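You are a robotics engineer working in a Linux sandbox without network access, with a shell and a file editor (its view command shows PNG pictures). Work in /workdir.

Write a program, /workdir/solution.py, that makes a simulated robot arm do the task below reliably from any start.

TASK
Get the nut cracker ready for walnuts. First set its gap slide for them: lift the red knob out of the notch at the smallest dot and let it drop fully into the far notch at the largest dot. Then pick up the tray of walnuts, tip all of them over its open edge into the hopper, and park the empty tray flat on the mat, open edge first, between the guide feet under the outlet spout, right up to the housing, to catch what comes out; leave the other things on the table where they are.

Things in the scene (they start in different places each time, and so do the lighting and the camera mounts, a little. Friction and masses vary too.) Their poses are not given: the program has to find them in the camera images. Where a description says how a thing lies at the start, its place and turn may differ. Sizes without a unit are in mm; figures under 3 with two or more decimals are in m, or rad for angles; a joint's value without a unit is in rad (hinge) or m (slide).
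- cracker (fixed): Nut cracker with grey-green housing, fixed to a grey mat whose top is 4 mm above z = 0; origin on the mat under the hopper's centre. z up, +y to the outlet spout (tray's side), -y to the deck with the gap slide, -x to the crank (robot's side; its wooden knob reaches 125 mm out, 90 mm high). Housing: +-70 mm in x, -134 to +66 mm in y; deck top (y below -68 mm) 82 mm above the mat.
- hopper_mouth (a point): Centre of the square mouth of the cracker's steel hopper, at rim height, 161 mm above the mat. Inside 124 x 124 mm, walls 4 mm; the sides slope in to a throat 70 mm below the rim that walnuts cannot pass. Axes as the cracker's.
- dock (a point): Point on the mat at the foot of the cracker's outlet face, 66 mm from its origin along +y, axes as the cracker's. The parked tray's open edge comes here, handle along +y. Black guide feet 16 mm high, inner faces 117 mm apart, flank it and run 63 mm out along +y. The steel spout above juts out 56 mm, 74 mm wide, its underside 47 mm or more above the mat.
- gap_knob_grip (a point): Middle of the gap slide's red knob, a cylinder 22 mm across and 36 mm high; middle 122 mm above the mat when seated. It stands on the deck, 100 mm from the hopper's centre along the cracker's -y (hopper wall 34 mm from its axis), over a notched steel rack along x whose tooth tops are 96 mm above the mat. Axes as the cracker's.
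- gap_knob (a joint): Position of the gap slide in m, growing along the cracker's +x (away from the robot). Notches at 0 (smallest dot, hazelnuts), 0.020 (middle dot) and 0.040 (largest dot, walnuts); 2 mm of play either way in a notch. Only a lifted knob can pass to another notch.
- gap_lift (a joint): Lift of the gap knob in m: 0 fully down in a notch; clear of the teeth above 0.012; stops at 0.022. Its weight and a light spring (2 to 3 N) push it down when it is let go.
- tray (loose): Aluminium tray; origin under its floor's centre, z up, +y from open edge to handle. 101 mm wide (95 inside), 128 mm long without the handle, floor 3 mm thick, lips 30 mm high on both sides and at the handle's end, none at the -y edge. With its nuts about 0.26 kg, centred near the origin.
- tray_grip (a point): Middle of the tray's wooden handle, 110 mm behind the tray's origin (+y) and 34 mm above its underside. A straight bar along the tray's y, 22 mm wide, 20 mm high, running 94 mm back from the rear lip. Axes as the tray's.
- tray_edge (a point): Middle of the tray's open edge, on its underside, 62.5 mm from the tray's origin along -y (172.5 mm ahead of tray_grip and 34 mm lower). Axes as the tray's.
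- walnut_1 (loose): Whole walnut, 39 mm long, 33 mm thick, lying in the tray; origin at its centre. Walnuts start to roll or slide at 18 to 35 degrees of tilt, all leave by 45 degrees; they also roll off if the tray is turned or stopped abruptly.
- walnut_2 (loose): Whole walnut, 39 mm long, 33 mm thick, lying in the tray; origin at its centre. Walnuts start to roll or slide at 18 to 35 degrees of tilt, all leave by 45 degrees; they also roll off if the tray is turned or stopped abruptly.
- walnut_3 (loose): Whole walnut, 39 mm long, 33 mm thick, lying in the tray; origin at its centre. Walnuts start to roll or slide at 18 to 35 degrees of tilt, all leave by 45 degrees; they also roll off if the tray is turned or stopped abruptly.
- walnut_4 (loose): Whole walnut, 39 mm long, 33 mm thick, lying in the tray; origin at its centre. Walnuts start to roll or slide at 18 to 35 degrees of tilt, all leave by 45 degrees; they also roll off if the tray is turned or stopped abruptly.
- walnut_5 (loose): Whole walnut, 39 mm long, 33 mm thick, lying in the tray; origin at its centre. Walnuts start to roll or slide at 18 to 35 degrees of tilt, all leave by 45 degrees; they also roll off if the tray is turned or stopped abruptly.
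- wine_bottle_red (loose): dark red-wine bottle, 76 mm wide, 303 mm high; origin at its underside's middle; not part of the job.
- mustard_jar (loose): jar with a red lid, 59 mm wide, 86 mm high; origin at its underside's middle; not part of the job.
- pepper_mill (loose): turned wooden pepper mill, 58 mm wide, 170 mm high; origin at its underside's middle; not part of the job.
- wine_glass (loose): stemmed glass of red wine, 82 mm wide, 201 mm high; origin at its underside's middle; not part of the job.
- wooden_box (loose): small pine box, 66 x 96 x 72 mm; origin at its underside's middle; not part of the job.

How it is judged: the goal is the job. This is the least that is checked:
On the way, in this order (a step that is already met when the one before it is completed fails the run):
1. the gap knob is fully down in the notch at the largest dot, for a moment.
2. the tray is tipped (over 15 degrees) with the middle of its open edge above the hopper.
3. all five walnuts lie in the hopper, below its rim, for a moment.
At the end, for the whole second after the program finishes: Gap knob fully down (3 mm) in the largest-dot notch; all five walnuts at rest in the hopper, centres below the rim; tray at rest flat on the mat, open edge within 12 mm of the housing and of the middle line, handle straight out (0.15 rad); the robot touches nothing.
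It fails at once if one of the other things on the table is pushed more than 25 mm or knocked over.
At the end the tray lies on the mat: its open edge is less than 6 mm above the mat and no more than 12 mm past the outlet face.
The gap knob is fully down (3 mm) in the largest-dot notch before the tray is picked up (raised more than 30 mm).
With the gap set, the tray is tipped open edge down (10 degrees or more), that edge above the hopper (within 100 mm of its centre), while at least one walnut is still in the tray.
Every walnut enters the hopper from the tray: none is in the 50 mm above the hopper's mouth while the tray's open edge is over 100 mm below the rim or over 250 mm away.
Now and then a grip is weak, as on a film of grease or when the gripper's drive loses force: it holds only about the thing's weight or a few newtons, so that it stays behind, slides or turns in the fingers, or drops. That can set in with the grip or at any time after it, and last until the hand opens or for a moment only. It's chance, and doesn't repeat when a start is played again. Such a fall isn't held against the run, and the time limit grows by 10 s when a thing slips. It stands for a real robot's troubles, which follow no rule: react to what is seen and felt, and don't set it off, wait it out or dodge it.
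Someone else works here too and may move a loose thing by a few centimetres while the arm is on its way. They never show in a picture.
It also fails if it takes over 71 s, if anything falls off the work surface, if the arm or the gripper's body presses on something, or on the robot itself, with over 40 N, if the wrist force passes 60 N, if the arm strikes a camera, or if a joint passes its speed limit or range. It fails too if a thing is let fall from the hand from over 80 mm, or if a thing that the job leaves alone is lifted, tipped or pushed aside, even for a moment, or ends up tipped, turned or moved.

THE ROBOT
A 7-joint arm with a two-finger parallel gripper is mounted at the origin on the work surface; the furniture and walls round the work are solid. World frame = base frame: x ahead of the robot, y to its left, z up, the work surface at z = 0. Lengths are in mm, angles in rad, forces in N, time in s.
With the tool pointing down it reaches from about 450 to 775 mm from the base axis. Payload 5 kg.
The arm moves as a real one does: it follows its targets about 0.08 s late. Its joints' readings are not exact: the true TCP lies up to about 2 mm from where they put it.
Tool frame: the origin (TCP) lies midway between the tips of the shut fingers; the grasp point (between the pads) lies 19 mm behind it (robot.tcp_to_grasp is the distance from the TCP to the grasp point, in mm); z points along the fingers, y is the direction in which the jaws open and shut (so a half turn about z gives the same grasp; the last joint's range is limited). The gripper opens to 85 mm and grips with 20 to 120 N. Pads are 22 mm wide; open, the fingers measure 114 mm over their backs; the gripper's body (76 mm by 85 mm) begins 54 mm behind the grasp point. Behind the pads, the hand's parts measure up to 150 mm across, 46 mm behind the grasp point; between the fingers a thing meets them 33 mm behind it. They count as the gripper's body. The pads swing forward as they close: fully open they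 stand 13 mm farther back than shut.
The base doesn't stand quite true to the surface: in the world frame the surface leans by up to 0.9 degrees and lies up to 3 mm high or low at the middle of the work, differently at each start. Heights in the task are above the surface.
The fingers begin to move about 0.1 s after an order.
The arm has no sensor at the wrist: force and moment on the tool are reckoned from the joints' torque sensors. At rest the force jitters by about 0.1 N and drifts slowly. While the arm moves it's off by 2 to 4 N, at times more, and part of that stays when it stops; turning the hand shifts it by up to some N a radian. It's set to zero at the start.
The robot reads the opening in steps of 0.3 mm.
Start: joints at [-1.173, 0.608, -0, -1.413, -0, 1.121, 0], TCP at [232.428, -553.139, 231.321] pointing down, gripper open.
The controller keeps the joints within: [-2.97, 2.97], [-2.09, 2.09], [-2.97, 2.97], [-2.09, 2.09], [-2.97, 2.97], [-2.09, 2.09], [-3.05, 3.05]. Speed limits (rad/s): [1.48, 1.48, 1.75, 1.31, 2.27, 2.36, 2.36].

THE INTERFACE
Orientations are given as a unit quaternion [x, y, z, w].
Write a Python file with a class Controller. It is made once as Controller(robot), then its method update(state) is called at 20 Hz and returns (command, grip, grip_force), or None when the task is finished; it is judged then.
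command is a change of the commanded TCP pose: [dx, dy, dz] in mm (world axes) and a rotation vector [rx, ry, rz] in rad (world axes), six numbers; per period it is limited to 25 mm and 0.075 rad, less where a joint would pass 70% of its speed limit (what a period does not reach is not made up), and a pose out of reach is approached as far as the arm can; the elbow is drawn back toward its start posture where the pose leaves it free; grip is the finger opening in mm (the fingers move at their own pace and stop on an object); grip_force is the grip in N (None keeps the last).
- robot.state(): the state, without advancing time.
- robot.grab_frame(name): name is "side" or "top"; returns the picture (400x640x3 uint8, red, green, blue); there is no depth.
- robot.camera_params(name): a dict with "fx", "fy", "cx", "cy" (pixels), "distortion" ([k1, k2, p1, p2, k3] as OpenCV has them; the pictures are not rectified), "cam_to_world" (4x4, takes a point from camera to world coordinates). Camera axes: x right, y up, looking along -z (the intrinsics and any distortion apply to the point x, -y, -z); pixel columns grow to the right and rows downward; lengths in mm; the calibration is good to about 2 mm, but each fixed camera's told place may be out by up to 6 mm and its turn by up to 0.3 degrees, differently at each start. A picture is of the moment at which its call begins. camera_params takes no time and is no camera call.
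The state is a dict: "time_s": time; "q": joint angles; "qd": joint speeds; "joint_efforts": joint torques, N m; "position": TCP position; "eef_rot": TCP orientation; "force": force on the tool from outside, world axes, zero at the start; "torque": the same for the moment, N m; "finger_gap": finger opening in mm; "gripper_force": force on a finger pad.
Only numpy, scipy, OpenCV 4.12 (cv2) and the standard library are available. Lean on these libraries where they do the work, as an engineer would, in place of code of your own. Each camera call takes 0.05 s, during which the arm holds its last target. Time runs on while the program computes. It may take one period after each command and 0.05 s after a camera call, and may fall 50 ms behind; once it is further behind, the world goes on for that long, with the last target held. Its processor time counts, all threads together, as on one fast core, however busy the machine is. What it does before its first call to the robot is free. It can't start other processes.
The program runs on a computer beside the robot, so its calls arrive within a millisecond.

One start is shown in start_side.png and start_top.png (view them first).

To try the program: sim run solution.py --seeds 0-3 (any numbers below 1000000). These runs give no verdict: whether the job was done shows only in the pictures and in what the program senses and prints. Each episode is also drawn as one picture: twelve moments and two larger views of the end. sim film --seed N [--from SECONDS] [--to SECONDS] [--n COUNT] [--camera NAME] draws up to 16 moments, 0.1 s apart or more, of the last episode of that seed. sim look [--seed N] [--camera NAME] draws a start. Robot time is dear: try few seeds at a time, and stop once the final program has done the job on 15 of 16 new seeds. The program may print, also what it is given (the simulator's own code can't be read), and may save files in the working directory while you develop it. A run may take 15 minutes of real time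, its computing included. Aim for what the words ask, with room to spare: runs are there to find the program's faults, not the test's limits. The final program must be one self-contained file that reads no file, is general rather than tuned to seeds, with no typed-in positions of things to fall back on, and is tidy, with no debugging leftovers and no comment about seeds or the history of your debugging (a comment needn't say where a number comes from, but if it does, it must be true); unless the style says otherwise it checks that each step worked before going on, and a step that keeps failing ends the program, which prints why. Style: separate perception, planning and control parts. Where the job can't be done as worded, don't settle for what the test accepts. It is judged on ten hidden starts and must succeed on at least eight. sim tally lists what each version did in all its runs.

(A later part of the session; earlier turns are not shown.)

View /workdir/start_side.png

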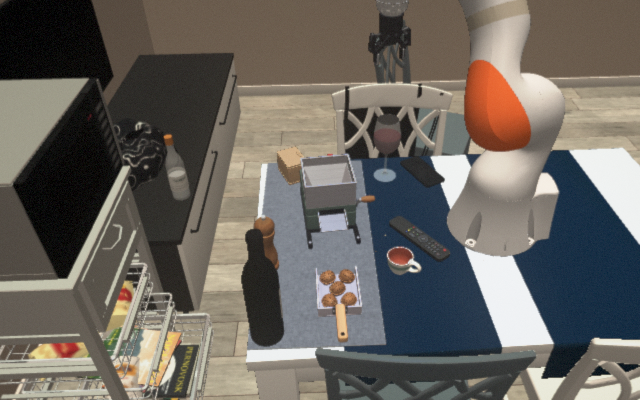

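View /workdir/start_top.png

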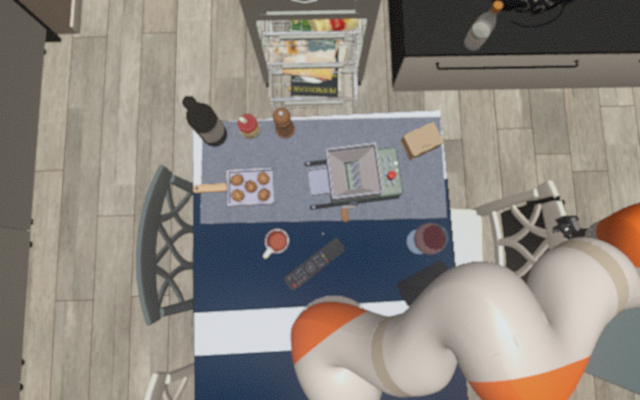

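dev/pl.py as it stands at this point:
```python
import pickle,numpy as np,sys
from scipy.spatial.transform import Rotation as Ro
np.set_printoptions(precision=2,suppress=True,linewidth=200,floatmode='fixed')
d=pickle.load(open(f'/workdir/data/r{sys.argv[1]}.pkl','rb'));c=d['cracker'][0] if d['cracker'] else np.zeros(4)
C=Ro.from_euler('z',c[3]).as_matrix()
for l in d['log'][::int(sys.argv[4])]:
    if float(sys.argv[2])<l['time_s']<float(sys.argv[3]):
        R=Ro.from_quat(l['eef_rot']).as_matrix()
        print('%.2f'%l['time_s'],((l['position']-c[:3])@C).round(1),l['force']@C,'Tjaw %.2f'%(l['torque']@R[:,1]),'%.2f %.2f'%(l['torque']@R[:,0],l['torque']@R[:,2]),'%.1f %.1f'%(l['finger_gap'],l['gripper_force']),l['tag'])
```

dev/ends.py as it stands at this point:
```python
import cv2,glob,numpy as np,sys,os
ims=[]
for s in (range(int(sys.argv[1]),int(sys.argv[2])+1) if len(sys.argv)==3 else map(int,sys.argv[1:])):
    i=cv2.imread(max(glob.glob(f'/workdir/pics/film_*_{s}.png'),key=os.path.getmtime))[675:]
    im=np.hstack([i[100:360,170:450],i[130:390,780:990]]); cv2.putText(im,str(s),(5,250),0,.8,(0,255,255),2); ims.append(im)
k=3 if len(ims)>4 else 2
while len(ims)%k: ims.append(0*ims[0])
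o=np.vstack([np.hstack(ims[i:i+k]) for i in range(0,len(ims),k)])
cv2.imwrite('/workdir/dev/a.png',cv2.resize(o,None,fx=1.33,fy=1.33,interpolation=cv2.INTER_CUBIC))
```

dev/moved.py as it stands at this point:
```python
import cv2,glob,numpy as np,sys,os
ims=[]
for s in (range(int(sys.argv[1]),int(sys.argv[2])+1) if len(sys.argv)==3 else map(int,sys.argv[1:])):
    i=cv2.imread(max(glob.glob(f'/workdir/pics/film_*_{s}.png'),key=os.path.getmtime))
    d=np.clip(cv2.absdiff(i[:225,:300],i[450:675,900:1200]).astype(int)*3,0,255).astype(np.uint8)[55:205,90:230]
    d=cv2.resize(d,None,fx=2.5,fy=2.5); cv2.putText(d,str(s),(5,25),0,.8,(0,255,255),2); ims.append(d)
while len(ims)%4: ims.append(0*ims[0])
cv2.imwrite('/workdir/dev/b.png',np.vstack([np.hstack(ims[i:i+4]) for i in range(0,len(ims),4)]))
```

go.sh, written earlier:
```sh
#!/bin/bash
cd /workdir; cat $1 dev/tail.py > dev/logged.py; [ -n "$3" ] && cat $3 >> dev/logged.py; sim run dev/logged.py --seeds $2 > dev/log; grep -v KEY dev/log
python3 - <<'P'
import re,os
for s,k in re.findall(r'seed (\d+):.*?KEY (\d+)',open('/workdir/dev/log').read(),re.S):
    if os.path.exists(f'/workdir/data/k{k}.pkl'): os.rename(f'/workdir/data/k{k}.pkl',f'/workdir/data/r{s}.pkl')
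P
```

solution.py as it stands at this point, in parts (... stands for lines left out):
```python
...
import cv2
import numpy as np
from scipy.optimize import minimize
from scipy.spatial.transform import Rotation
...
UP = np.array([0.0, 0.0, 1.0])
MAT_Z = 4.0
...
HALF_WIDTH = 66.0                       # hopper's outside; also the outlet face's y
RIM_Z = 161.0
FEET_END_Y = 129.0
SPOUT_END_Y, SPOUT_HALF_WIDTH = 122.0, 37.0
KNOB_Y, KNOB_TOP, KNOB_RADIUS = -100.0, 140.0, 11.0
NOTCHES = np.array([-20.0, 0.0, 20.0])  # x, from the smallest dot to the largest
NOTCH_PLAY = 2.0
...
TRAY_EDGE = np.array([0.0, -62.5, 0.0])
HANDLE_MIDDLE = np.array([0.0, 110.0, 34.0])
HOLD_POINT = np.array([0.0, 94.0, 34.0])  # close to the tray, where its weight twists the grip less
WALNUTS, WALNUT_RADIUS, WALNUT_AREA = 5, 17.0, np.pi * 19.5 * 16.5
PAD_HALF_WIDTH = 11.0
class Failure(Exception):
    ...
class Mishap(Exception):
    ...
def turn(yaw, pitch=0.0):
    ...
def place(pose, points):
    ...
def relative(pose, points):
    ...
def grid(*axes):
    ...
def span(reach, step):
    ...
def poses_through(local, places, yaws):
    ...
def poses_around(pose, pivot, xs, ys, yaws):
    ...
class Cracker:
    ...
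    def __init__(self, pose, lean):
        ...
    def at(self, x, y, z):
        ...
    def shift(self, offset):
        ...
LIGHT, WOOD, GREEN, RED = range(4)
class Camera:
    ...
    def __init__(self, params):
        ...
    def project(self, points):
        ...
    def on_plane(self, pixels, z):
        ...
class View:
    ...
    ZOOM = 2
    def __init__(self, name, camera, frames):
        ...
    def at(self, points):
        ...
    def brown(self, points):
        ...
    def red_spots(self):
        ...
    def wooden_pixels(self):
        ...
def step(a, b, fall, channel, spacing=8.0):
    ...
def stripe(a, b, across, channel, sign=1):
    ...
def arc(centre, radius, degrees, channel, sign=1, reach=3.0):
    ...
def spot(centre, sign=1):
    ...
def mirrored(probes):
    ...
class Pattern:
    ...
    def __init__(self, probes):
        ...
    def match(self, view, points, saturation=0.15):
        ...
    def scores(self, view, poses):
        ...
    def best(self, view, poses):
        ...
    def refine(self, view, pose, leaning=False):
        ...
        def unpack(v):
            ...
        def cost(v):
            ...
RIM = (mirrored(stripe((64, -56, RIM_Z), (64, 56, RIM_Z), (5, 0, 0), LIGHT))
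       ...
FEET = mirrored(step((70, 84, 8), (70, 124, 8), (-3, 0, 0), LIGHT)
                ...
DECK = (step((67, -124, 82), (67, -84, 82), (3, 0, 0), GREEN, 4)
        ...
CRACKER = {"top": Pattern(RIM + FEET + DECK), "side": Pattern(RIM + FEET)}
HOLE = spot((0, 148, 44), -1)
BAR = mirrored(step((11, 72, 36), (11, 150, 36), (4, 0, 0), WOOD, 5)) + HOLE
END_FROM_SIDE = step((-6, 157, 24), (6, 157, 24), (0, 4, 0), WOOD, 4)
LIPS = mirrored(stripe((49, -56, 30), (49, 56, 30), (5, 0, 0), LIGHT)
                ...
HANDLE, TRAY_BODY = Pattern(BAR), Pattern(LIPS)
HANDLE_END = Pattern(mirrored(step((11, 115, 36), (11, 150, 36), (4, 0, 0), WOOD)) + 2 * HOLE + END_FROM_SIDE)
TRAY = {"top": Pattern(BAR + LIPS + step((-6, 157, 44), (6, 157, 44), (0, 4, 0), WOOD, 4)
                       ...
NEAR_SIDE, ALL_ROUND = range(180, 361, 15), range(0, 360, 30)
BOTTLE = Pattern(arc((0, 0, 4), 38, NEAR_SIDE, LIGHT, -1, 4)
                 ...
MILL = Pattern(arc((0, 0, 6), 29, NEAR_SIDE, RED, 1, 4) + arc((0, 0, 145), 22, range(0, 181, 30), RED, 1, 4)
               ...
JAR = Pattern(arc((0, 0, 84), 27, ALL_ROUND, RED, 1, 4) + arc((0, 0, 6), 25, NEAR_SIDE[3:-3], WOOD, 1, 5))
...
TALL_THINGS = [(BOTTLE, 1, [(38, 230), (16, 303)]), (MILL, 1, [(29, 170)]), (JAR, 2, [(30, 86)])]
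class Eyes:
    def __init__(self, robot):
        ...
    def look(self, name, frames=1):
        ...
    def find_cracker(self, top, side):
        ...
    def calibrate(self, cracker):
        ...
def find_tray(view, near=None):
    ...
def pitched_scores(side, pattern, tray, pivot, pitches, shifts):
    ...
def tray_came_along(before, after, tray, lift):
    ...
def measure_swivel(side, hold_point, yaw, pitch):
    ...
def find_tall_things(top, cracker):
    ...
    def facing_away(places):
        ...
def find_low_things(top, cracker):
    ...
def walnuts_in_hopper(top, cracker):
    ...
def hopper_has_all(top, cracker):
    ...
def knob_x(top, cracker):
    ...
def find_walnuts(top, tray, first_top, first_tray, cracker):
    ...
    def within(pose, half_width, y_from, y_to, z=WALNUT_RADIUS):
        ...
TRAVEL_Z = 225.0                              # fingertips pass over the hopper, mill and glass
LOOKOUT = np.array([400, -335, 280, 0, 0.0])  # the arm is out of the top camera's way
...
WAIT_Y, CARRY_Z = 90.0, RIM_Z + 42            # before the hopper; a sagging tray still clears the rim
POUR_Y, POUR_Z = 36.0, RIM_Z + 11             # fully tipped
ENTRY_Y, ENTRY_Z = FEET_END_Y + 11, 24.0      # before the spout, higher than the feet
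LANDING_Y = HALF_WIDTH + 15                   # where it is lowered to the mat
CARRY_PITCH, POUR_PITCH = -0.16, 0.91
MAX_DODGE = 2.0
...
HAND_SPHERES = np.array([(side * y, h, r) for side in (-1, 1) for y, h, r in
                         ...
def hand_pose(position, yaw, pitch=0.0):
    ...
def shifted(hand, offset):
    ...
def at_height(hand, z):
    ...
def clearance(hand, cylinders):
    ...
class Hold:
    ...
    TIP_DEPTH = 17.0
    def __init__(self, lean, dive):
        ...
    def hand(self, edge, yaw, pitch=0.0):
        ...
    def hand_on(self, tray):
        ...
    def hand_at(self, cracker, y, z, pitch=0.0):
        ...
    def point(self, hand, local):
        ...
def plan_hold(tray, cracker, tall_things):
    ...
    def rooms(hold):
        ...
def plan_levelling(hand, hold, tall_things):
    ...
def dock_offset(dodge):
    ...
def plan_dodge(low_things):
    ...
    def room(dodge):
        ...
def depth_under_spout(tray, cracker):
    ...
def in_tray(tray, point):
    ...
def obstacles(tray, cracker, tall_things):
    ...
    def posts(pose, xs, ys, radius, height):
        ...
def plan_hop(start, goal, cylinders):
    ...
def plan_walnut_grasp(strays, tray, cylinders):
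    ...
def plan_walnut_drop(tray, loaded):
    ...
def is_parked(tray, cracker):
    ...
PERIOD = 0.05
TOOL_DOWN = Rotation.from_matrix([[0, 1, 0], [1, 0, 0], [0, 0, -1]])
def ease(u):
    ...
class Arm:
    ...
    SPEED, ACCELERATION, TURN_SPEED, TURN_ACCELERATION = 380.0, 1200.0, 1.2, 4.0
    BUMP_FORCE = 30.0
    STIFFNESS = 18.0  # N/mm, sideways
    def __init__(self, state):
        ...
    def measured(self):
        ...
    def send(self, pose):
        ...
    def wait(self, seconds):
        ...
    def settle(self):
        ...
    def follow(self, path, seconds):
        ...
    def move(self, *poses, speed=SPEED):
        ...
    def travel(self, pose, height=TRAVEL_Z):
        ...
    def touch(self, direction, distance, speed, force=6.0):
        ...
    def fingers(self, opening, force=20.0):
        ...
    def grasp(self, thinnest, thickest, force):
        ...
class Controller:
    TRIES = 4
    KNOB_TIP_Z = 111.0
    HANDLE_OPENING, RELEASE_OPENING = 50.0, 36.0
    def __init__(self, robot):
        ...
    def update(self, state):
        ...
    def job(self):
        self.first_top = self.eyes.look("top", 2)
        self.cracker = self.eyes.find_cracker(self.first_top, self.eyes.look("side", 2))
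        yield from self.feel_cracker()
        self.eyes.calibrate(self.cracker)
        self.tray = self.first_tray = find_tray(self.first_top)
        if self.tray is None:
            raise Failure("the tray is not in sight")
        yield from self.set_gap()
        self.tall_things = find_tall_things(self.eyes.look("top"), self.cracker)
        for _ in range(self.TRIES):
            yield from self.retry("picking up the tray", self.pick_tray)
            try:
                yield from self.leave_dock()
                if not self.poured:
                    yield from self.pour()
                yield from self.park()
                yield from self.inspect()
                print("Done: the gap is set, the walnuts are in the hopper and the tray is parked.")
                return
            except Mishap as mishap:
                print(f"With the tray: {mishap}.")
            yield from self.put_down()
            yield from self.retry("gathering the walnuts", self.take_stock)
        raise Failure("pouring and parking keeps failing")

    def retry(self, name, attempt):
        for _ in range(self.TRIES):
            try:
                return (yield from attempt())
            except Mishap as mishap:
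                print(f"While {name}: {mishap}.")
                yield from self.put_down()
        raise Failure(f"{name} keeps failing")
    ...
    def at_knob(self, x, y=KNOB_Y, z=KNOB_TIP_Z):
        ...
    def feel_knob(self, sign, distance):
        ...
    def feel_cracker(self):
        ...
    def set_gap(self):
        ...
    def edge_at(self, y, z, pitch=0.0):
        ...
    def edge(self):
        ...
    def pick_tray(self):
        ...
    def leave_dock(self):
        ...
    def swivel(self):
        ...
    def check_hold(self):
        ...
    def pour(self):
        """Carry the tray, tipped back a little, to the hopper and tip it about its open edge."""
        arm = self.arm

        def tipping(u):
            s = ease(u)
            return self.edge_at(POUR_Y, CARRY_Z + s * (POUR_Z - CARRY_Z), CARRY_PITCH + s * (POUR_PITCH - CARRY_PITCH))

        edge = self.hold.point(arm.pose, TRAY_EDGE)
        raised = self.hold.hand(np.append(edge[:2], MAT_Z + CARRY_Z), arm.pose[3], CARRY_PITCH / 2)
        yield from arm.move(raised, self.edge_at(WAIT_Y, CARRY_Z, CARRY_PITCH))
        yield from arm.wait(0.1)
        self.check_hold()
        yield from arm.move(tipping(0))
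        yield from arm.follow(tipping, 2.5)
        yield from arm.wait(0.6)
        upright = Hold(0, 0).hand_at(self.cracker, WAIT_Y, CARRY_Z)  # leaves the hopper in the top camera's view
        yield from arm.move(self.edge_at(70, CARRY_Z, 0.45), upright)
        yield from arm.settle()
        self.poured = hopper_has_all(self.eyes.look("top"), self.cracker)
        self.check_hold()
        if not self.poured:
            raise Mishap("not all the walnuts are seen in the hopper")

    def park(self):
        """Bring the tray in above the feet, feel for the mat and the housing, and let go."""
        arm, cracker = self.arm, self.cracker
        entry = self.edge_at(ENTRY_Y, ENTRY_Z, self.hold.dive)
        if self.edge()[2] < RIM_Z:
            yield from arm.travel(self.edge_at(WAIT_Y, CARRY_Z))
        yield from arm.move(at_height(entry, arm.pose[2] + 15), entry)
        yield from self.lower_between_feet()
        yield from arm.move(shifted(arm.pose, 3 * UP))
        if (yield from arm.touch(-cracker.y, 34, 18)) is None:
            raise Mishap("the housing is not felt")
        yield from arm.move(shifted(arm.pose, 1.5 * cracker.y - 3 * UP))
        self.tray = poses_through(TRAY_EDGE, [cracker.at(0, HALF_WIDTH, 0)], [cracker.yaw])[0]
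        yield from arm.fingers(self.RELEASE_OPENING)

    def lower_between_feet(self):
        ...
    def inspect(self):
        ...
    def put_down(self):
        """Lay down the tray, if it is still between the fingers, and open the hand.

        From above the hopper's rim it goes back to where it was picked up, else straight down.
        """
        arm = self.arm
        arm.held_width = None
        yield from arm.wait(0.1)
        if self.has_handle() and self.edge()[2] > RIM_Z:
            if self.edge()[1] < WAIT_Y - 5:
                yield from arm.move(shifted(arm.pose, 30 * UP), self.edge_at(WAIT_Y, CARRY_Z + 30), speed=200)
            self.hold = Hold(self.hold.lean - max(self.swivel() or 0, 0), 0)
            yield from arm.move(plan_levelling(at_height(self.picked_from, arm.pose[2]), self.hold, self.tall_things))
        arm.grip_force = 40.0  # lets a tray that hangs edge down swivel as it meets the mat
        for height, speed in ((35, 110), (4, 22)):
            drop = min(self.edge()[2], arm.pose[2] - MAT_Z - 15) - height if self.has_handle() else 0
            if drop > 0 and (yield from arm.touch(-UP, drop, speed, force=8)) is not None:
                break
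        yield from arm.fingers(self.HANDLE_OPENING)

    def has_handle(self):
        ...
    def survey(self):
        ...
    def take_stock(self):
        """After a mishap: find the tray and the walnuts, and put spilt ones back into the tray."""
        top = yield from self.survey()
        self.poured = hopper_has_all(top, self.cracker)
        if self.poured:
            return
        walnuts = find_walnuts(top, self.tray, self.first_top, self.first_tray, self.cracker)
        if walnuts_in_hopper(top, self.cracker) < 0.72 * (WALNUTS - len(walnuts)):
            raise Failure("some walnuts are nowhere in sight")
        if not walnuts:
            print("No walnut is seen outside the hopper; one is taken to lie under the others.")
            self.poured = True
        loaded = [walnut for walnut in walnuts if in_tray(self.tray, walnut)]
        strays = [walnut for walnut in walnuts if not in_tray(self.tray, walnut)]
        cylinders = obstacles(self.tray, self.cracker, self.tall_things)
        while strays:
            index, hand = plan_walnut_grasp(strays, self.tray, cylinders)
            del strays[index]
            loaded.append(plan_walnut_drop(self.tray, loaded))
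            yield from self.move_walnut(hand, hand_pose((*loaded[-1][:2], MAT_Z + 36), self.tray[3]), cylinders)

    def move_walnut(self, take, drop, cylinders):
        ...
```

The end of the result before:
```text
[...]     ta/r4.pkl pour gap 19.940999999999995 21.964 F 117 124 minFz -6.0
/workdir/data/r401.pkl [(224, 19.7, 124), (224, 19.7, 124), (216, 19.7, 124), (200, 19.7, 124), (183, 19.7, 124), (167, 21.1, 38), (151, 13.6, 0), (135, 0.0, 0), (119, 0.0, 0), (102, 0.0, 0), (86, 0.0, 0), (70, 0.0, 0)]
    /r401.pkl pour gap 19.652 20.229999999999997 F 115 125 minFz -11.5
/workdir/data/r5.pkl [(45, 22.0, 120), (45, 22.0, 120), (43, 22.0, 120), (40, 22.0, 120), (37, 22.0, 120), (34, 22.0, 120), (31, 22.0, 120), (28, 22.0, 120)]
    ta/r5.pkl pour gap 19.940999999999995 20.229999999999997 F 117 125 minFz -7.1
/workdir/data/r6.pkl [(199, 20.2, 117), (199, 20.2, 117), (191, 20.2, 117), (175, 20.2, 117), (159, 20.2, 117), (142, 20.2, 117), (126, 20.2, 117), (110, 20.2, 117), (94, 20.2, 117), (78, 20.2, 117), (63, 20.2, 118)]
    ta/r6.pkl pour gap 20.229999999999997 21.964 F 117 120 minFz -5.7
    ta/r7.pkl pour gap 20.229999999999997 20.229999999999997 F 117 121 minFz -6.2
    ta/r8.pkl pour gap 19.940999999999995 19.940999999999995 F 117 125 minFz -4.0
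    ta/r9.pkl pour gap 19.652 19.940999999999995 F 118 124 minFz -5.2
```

```bash
cd /workdir && cat > dev/x40.py <<'P'

def _pour(s):
    arm=s.arm
    yield from arm.move(shifted(arm.pose,25*UP))
    arm.held_width=None; arm.grip_force=40.0
    for k in range(6):
        yield from arm.move(shifted(arm.pose,(-1)**k*20*UP))
        print(round(float(arm.state['gripper_force'])),round(float(arm.state['finger_gap']),1),end=' '); s.swivel(); print()
    raise Failure('test over')
_Base.pour=_pour
P
cp data/r401.pkl data/keep401.pkl; dev/go.sh solution.py 401 dev/x40.py; python3 dev/pl.py 401 19.4 23 2 | cut -c1-110
```

```text
seed 401: ran (23.27 s, 0.28 s of it while the program computed)
  peaks (forces smoothed over 0.04 s; joint_speed as a share of its limit): {'wrist_N': 19.92, 'joint_speed': 0.45}
  printed:
    m0.98 m0.93 117 20.2 sw -0.02 
    117 20.2 sw -0.0 
    117 20.2 sw -0.02 
    117 20.2 sw 0.02 
    117 20.2 sw -0.02 
    117 20.2 sw -0.02 
    Stopped: test over.
seed 401 drawn, picture: /workdir/pics/film_92_401.png
1 run
19.48 [-56.30 321.10  40.70] [ 2.16 -6.84 -3.90] Tjaw 0.13 0.02 0.14 20.2 117.4 _pour/move/follow/send
19.62 [-56.50 321.00  42.00] [ 1.34 -6.97 -5.90] Tjaw 0.14 0.06 0.15 20.2 117.3 _pour/move/follow/send
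19.73 [-56.50 321.00  48.50] [ 2.75 -7.47 -4.54] Tjaw 0.09 0.03 0.08 20.2 117.4 _pour/move/follow/send
19.82 [-56.40 321.10  58.30] [ 1.89 -7.79 -2.32] Tjaw 0.04 0.04 0.13 20.2 117.4 _pour/move/follow/send
19.93 [-56.30 321.10  64.80] [ 3.11 -7.60 -2.18] Tjaw 0.02 0.00 0.11 20.2 117.4 _pour/move/follow/send
20.02 [-56.50 321.00  69.60] [ 3.76 -7.39 -4.28] Tjaw 0.04 0.00 0.05 20.2 117.5 _pour/move/follow/send
20.12 [-56.40 321.00  78.20] [ 3.78 -7.01 -3.47] Tjaw 0.11 0.03 0.11 20.2 117.3 _pour/move/follow/send
20.27 [-56.30 321.20  85.50] [ 3.43 -7.36 -2.34] Tjaw 0.06 -0.00 0.10 20.2 117.4 _pour/move/follow/send
20.38 [-56.20 321.20  82.20] [ 3.25 -7.08 -2.62] Tjaw 0.09 0.01 0.08 20.2 117.4 _pour/move/follow/send
20.48 [-56.40 321.10  73.70] [ 2.79 -6.18 -3.97] Tjaw 0.10 0.00 0.06 20.2 117.5 _pour/move/follow/send
20.62 [-56.60 321.00  66.40] [ 1.80 -6.91 -5.09] Tjaw 0.10 0.03 0.14 20.2 117.4 _pour/move/follow/send
20.73 [-56.60 320.90  69.70] [ 2.04 -6.44 -6.19] Tjaw 0.17 0.04 0.14 20.2 117.4 _pour/move/follow/send
20.82 [-56.50 321.00  78.20] [ 2.35 -6.96 -2.32] Tjaw 0.01 0.02 0.11 20.2 117.4 _pour/move/follow/send
20.98 [-56.30 321.20  85.50] [ 3.78 -7.18 -1.64] Tjaw 0.03 0.01 0.08 20.2 117.4 _pour/move/follow/send
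21.07 [-56.20 321.20  82.20] [ 3.49 -7.82 -2.00] Tjaw 0.04 0.01 0.09 20.2 117.4 _pour/move/follow/send
21.18 [-56.40 321.10  73.70] [ 2.03 -7.07 -3.15] Tjaw 0.02 0.03 0.14 20.2 117.4 _pour/move/follow/send
21.32 [-56.60 321.00  66.40] [ 3.08 -7.48 -4.25] Tjaw 0.04 0.01 0.08 20.2 117.4 _pour/move/follow/send
21.43 [-56.60 320.90  69.70] [ 2.52 -7.29 -4.71] Tjaw 0.06 0.02 0.12 20.2 117.4 _pour/move/follow/send
21.52 [-56.50 321.00  78.20] [ 3.12 -7.05 -3.03] Tjaw 0.08 0.02 0.11 20.2 117.4 _pour/move/follow/send
21.68 [-56.30 321.20  85.50] [ 1.69 -7.16 -2.25] Tjaw 0.08 0.03 0.11 20.2 117.5 _pour/move/follow/send
21.77 [-56.20 321.20  82.20] [ 2.64 -7.32 -1.97] Tjaw 0.06 0.01 0.14 20.2 117.4 _pour/move/follow/send
21.88 [-56.30 321.10  73.70] [ 4.31 -7.26 -3.86] Tjaw 0.09 -0.00 0.04 20.2 117.4 _pour/move/follow/send
```

```bash
cd /workdir && cp solution.py dev/v_frozen1.py && python3 - <<'P'
s=open('solution.py').read()
def rep(a,b):
    global s
    assert s.count(a)==1,a
    s=s.replace(a,b)
rep('''        arm.grip_force = 40.0  # lets a tray that hangs edge down swivel as it meets the mat
''','')
rep('''            yield from self.retry("picking up the tray", self.pick_tray)
            try:
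                yield from self.leave_dock()
                if not self.poured:
                    yield from self.pour()
                yield from self.park()
                yield from self.inspect()
                print("Done: the gap is set, the walnuts are in the hopper and the tray is parked.")
                return
            except Mishap as mishap:
                print(f"With the tray: {mishap}.")
            yield from self.put_down()
            yield from self.retry("gathering the walnuts", self.take_stock)
        raise Failure("pouring and parking keeps failing")
''','''            yield from self.retry("picking up the tray", self.pick_tray)
            parked = yield from self.pour_and_park()
            if not (parked and self.poured):
                yield from self.retry("gathering the walnuts", self.take_stock)
            if parked and self.poured:
                print("Done: the gap is set, the walnuts are in the hopper and the tray is parked.")
                return
        raise Failure("pouring and parking keeps failing")

    def pour_and_park(self):
        """Returns whether the tray got parked; if not, it has been laid down."""
        try:
            yield from self.leave_dock()
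            if not self.poured:
                yield from self.pour()
            yield from self.park()
            yield from self.inspect()
            return True
        except Mishap as mishap:
            print(f"With the tray: {mishap}.")
        yield from self.put_down()
        return False
''')
rep('''        self.poured = hopper_has_all(self.eyes.look("top"), self.cracker)
        self.check_hold()
        if not self.poured:
            raise Mishap("not all the walnuts are seen in the hopper")
''','''        top = self.eyes.look("top")
        self.poured = hopper_has_all(top, self.cracker)  # a doubtful count is looked into after parking
        self.check_hold()
        if walnuts_in_hopper(top, self.cracker) < WALNUTS - 1.7:
            raise Mishap("some walnuts have missed the hopper")
''')
rep('''            yield from arm.travel(self.edge_at(WAIT_Y, CARRY_Z))
''','''            yield from arm.travel(self.edge_at(WAIT_Y, CARRY_Z))
            yield from arm.wait(0.1)
            self.check_hold()
''')
rep('"""After a mishap: find the tray and the walnuts, and put spilt ones back into the tray."""','"""Find the tray and the walnuts, and put spilt ones back into the tray."""')
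open('solution.py','w').write(s)
P
cat > dev/xdoubt.py <<'P'

def hopper_has_all(t,c):
    walnuts_in_hopper(t,c); return False
P
dev/go.sh solution.py 401 dev/xdoubt.py; dev/go.sh solution.py 405 dev/xdoubt.py
```

```text
seed 401: ran (37.78 s, 0.58 s of it while the program computed)
  peaks (forces smoothed over 0.04 s; joint_speed as a share of its limit): {'wrist_N': 19.94, 'joint_speed': 0.52}
  printed:
    m0.98 m0.94 sw -0.0 hopper 4.07
    sw 0.06 hopper 4.07
    down [ 0.1 80.8  3.3] lean 0 0
    parked [-1.4  0.2] -0.013
    knob 18.8
    hopper 4.04
    hopper 4.04
    No walnut is seen outside the hopper; one is taken to lie under the others.
    Done: the gap is set, the walnuts are in the hopper and the tray is parked.
seed 401 drawn, picture: /workdir/pics/film_93_401.png
1 run
seed 405: ran (38.66 s, 0.56 s of it while the program computed)
  peaks (forces smoothed over 0.04 s; joint_speed as a share of its limit): {'wrist_N': 14.65, 'joint_speed': 0.59}
  printed:
    m0.99 m0.98 sw -0.02 hopper 4.59
    sw -0.04 hopper 4.59
    down [-0.1 81.   4.9] lean 0.36 0
    parked [-2.  2.] -0.008
    knob 18.7
    hopper 4.57
    hopper 4.57
    No walnut is seen outside the hopper; one is taken to lie under the others.
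    Done: the gap is set, the walnuts are in the hopper and the tray is parked.
seed 405 drawn, picture: /workdir/pics/film_94_405.png
1 run
```

```bash
cd /workdir && cat > dev/xre.py <<'P'

_p=_Base.pour
def _pour(s):
    yield from _p(s)
    raise Mishap('forced')
_Base.pour=_pour
P
dev/go.sh solution.py 401 dev/xre.py; md5sum solution.py; awk 'length>120' solution.py; sim run solution.py --seeds 410-417 | grep -v drawn; python3 dev/ends.py 410 417; python3 dev/moved.py 410 417
```

View /workdir/dev/a.png

View /workdir/dev/b.png

```text
seed 401: ran (51.68 s, 0.73 s of it while the program computed)
  peaks (forces smoothed over 0.04 s; joint_speed as a share of its limit): {'wrist_N': 19.94, 'joint_speed': 0.52}
  printed:
    m0.98 m0.94 sw -0.0 hopper 3.83
    sw 0.06 hopper 3.83
    With the tray: forced.
    sw 0.06 hopper 3.78
    hopper 3.78
    No walnut is seen outside the hopper; one is taken to lie under the others.
    m0.98 m0.94 sw 0.02 down [ 0.1 80.8  0.4] lean 0 0
    parked [1.2 0.1] 0.005
    knob 18.6
    Done: the gap is set, the walnuts are in the hopper and the tray is parked.
seed 401 drawn, picture: /workdir/pics/film_95_401.png
1 run
f9aae843355746f88d4bb5ff273ae220  solution.py
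seed 410: ran (34.47 s, 0.37 s of it while the program computed)
  peaks (forces smoothed over 0.04 s; joint_speed as a share of its limit): {'wrist_N': 16.94, 'joint_speed': 0.54}
  printed:
    Done: the gap is set, the walnuts are in the hopper and the tray is parked.
seed 411: ran (35.34 s, 0.39 s of it while the program computed)
  peaks (forces smoothed over 0.04 s; joint_speed as a share of its limit): {'wrist_N': 18.47, 'joint_speed': 0.51}
  printed:
    Done: the gap is set, the walnuts are in the hopper and the tray is parked.
seed 412: ran (52.47 s, 0.62 s of it while the program computed)
  peaks (forces smoothed over 0.04 s; joint_speed as a share of its limit): {'wrist_N': 25.89, 'joint_speed': 0.67}
  printed:
    With the tray: the tray lands on something above the mat.
    Done: the gap is set, the walnuts are in the hopper and the tray is parked.
seed 413: ran (34.68 s, 0.38 s of it while the program computed)
  peaks (forces smoothed over 0.04 s; joint_speed as a share of its limit): {'wrist_N': 14.95, 'joint_speed': 0.52}
  printed:
    Done: the gap is set, the walnuts are in the hopper and the tray is parked.
seed 414: ran (34.92 s, 0.42 s of it while the program computed)
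  peaks (forces smoothed over 0.04 s; joint_speed as a share of its limit): {'wrist_N': 13.97, 'joint_speed': 0.52}
  printed:
    Done: the gap is set, the walnuts are in the hopper and the tray is parked.
seed 415: ran (1.5 s)
  peaks (forces smoothed over 0.04 s; joint_speed as a share of its limit): {'wrist_N': 0.04, 'joint_speed': 0.0}
  printed:
    Stopped: the cracker is not recognised in the top picture.
seed 416: ran (35.14 s, 0.39 s of it while the program computed)
  peaks (forces smoothed over 0.04 s; joint_speed as a share of its limit): {'wrist_N': 14.32, 'joint_speed': 0.51}
  printed:
    Done: the gap is set, the walnuts are in the hopper and the tray is parked.
seed 417: ran (34.96 s, 0.36 s of it while the program computed)
  peaks (forces smoothed over 0.04 s; joint_speed as a share of its limit): {'wrist_N': 14.1, 'joint_speed': 0.58}
  printed:
    Done: the gap is set, the walnuts are in the hopper and the tray is parked.
8 run
Traceback (most recent call last):
  File "/workdir/dev/ends.py", line 4, in <module>
    i=cv2.imread(max(glob.glob(f'/workdir/pics/film_*_{s}.png'),key=os.path.getmtime))[675:]
                 ~~~^^^^^^^^^^^^^^^^^^^^^^^^^^^^^^^^^^^^^^^^^^^^^^^^^^^^^^^^^^^^^^^^^
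ValueError: max() iterable argument is empty
Traceback (most recent call last):
  File "/workdir/dev/moved.py", line 4, in <module>
    i=cv2.imread(max(glob.glob(f'/workdir/pics/film_*_{s}.png'),key=os.path.getmtime))
                 ~~~^^^^^^^^^^^^^^^^^^^^^^^^^^^^^^^^^^^^^^^^^^^^^^^^^^^^^^^^^^^^^^^^^
ValueError: max() iterable argument is empty
```

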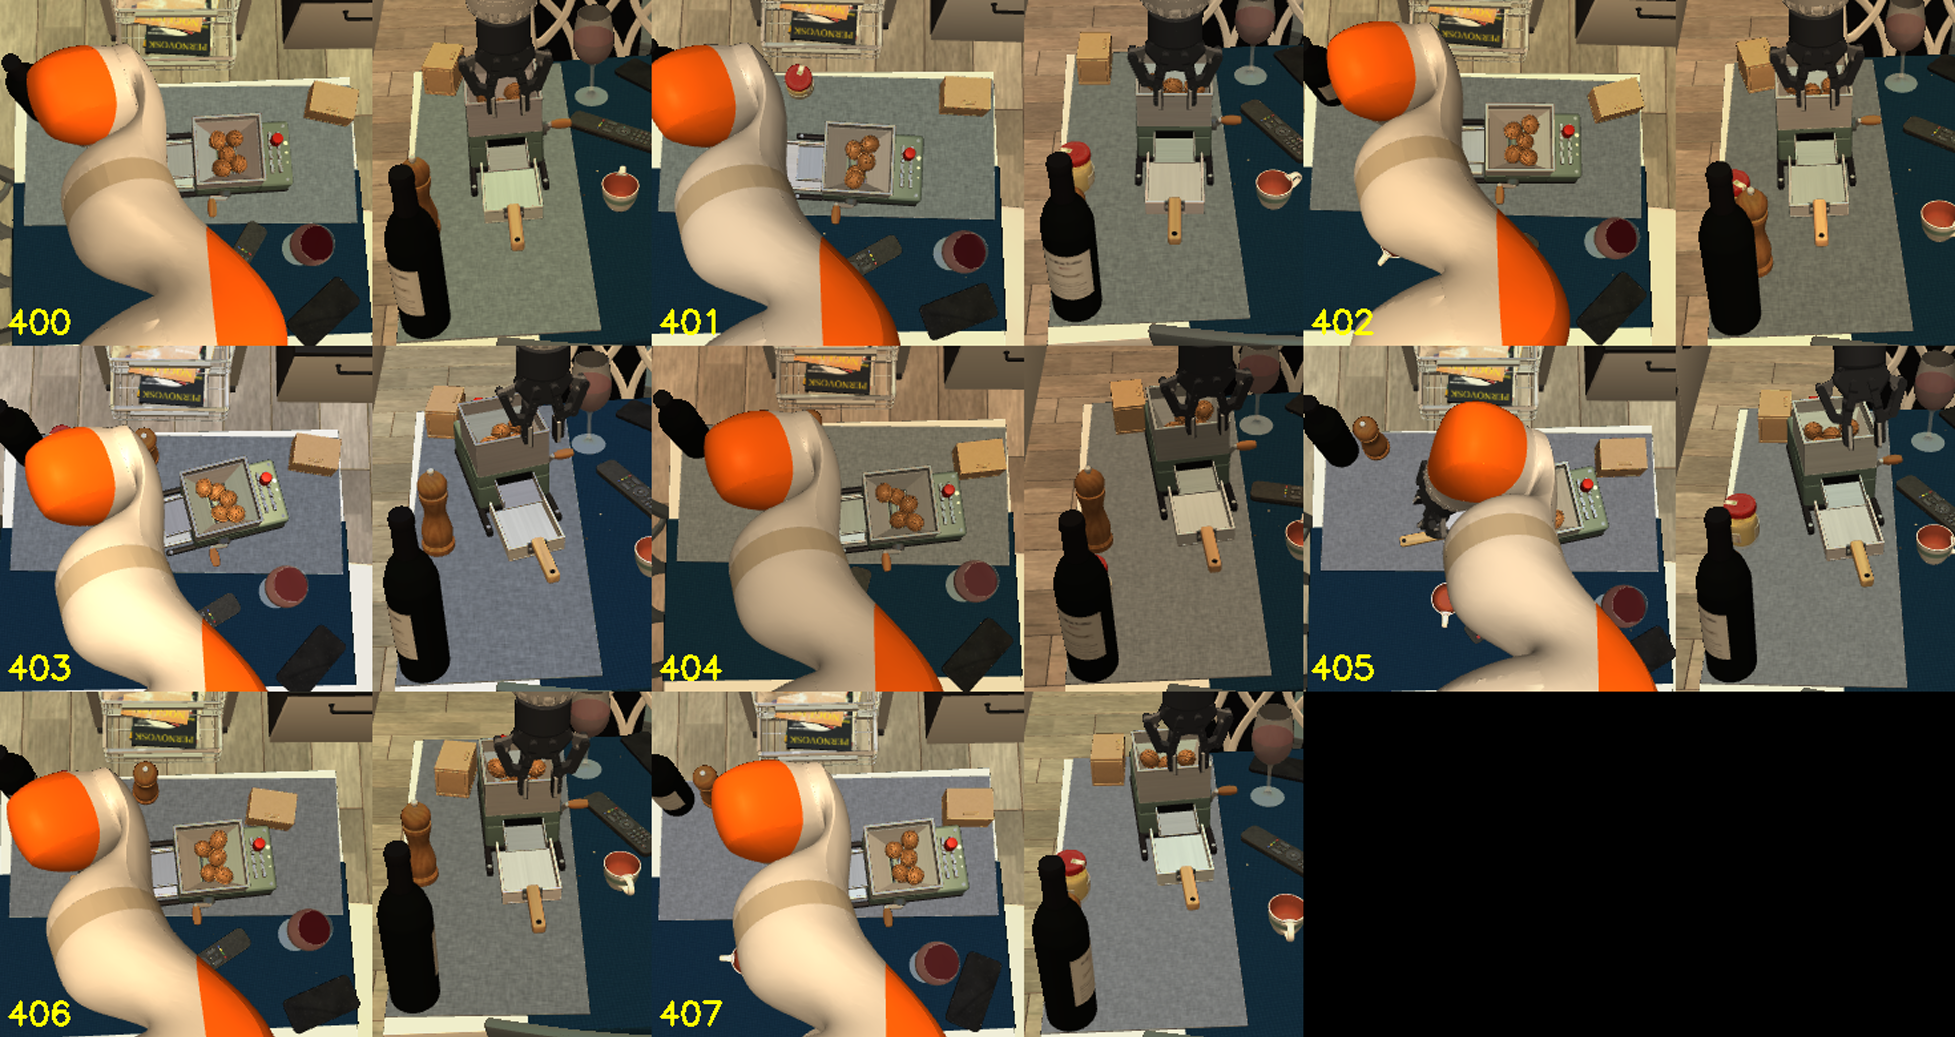

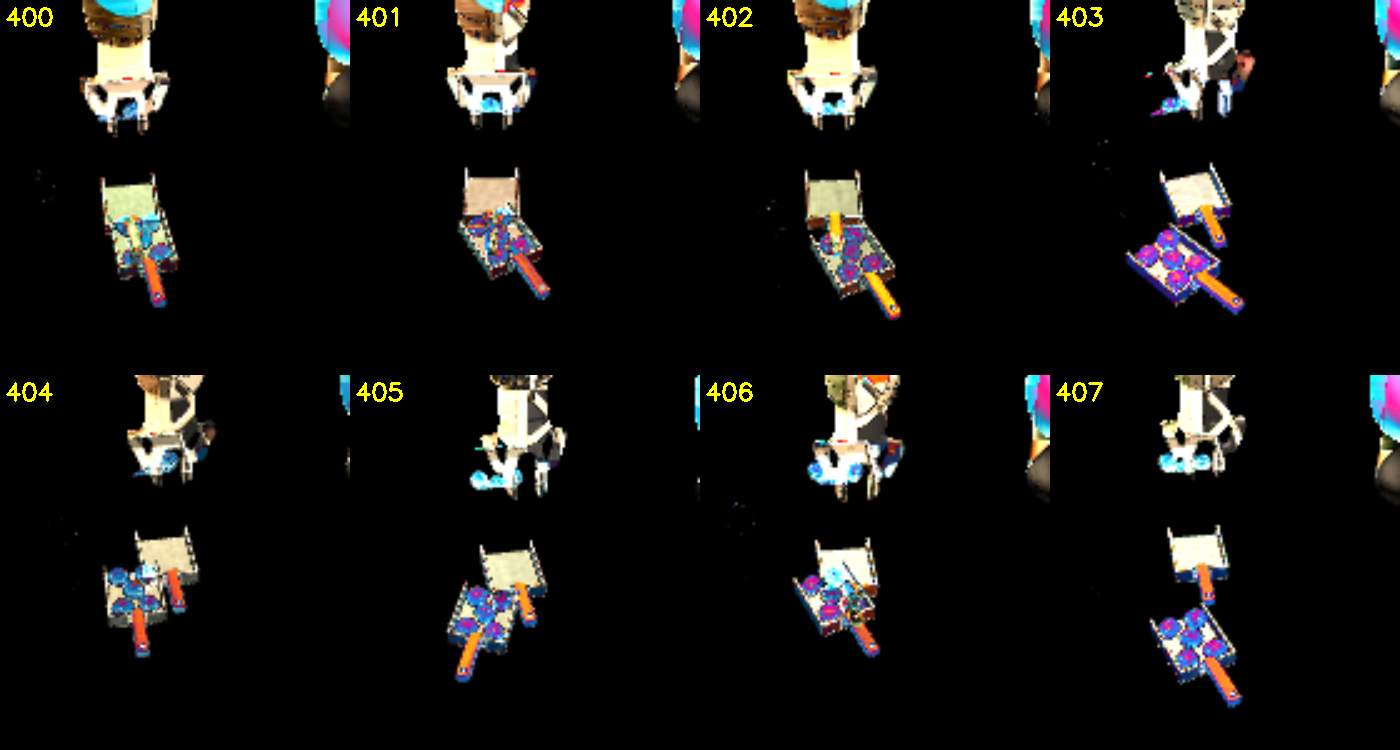

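```bash
cd /workdir && L="410 411 412 413 414 416 417"; python3 dev/ends.py $L; python3 dev/moved.py $L; sim film --seed 412 --from 27 --to 35 --n 16; dev/go.sh solution.py 415; python3 - <<'P'
import pickle,cv2,sys,numpy as np
sys.path.insert(0,'/workdir')
from solution import *
d=pickle.load(open('data/r415.pkl','rb'))
cam=Camera(d['params']['top']);F=[f for n,i,f in d['frames'] if n=='top']
T=View('top',cam,F[:2]); print(T.red_spots())
r,g,b=cv2.split(T.rgb); m=((r>90)&(r>1.8*g)&(r>1.8*b)).astype(np.uint8)
_,_,st,c=cv2.connectedComponentsWithStats(m); print([(int(s[4]),cc.round().tolist()) for s,cc in zip(st,c) if s[4]>4])
cv2.imwrite('dev/c.png',cv2.resize(T.rgb[60:300,150:470,::-1].clip(0,255).astype(np.uint8),None,fx=4,fy=4,interpolation=cv2.INTER_CUBIC))
P
```

View /workdir/dev/c.png

View /workdir/dev/a.png

```text
picture: /workdir/pics/part_11_412.png
seed 415: ran (1.5 s)
  peaks (forces smoothed over 0.04 s; joint_speed as a share of its limit): {'wrist_N': 0.04, 'joint_speed': 0.0}
  printed:
    Stopped: the cracker is not recognised in the top picture.
1 run
[[256.19379845 242.2248062 ]]
[(250699, [317.0, 197.0]), (131, [341.0, 34.0]), (197, [272.0, 128.0]), (5, [407.0, 188.0]), (1354, [624.0, 245.0]), (129, [256.0, 242.0]), (2140, [313.0, 333.0]), (1340, [543.0, 391.0])]
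```

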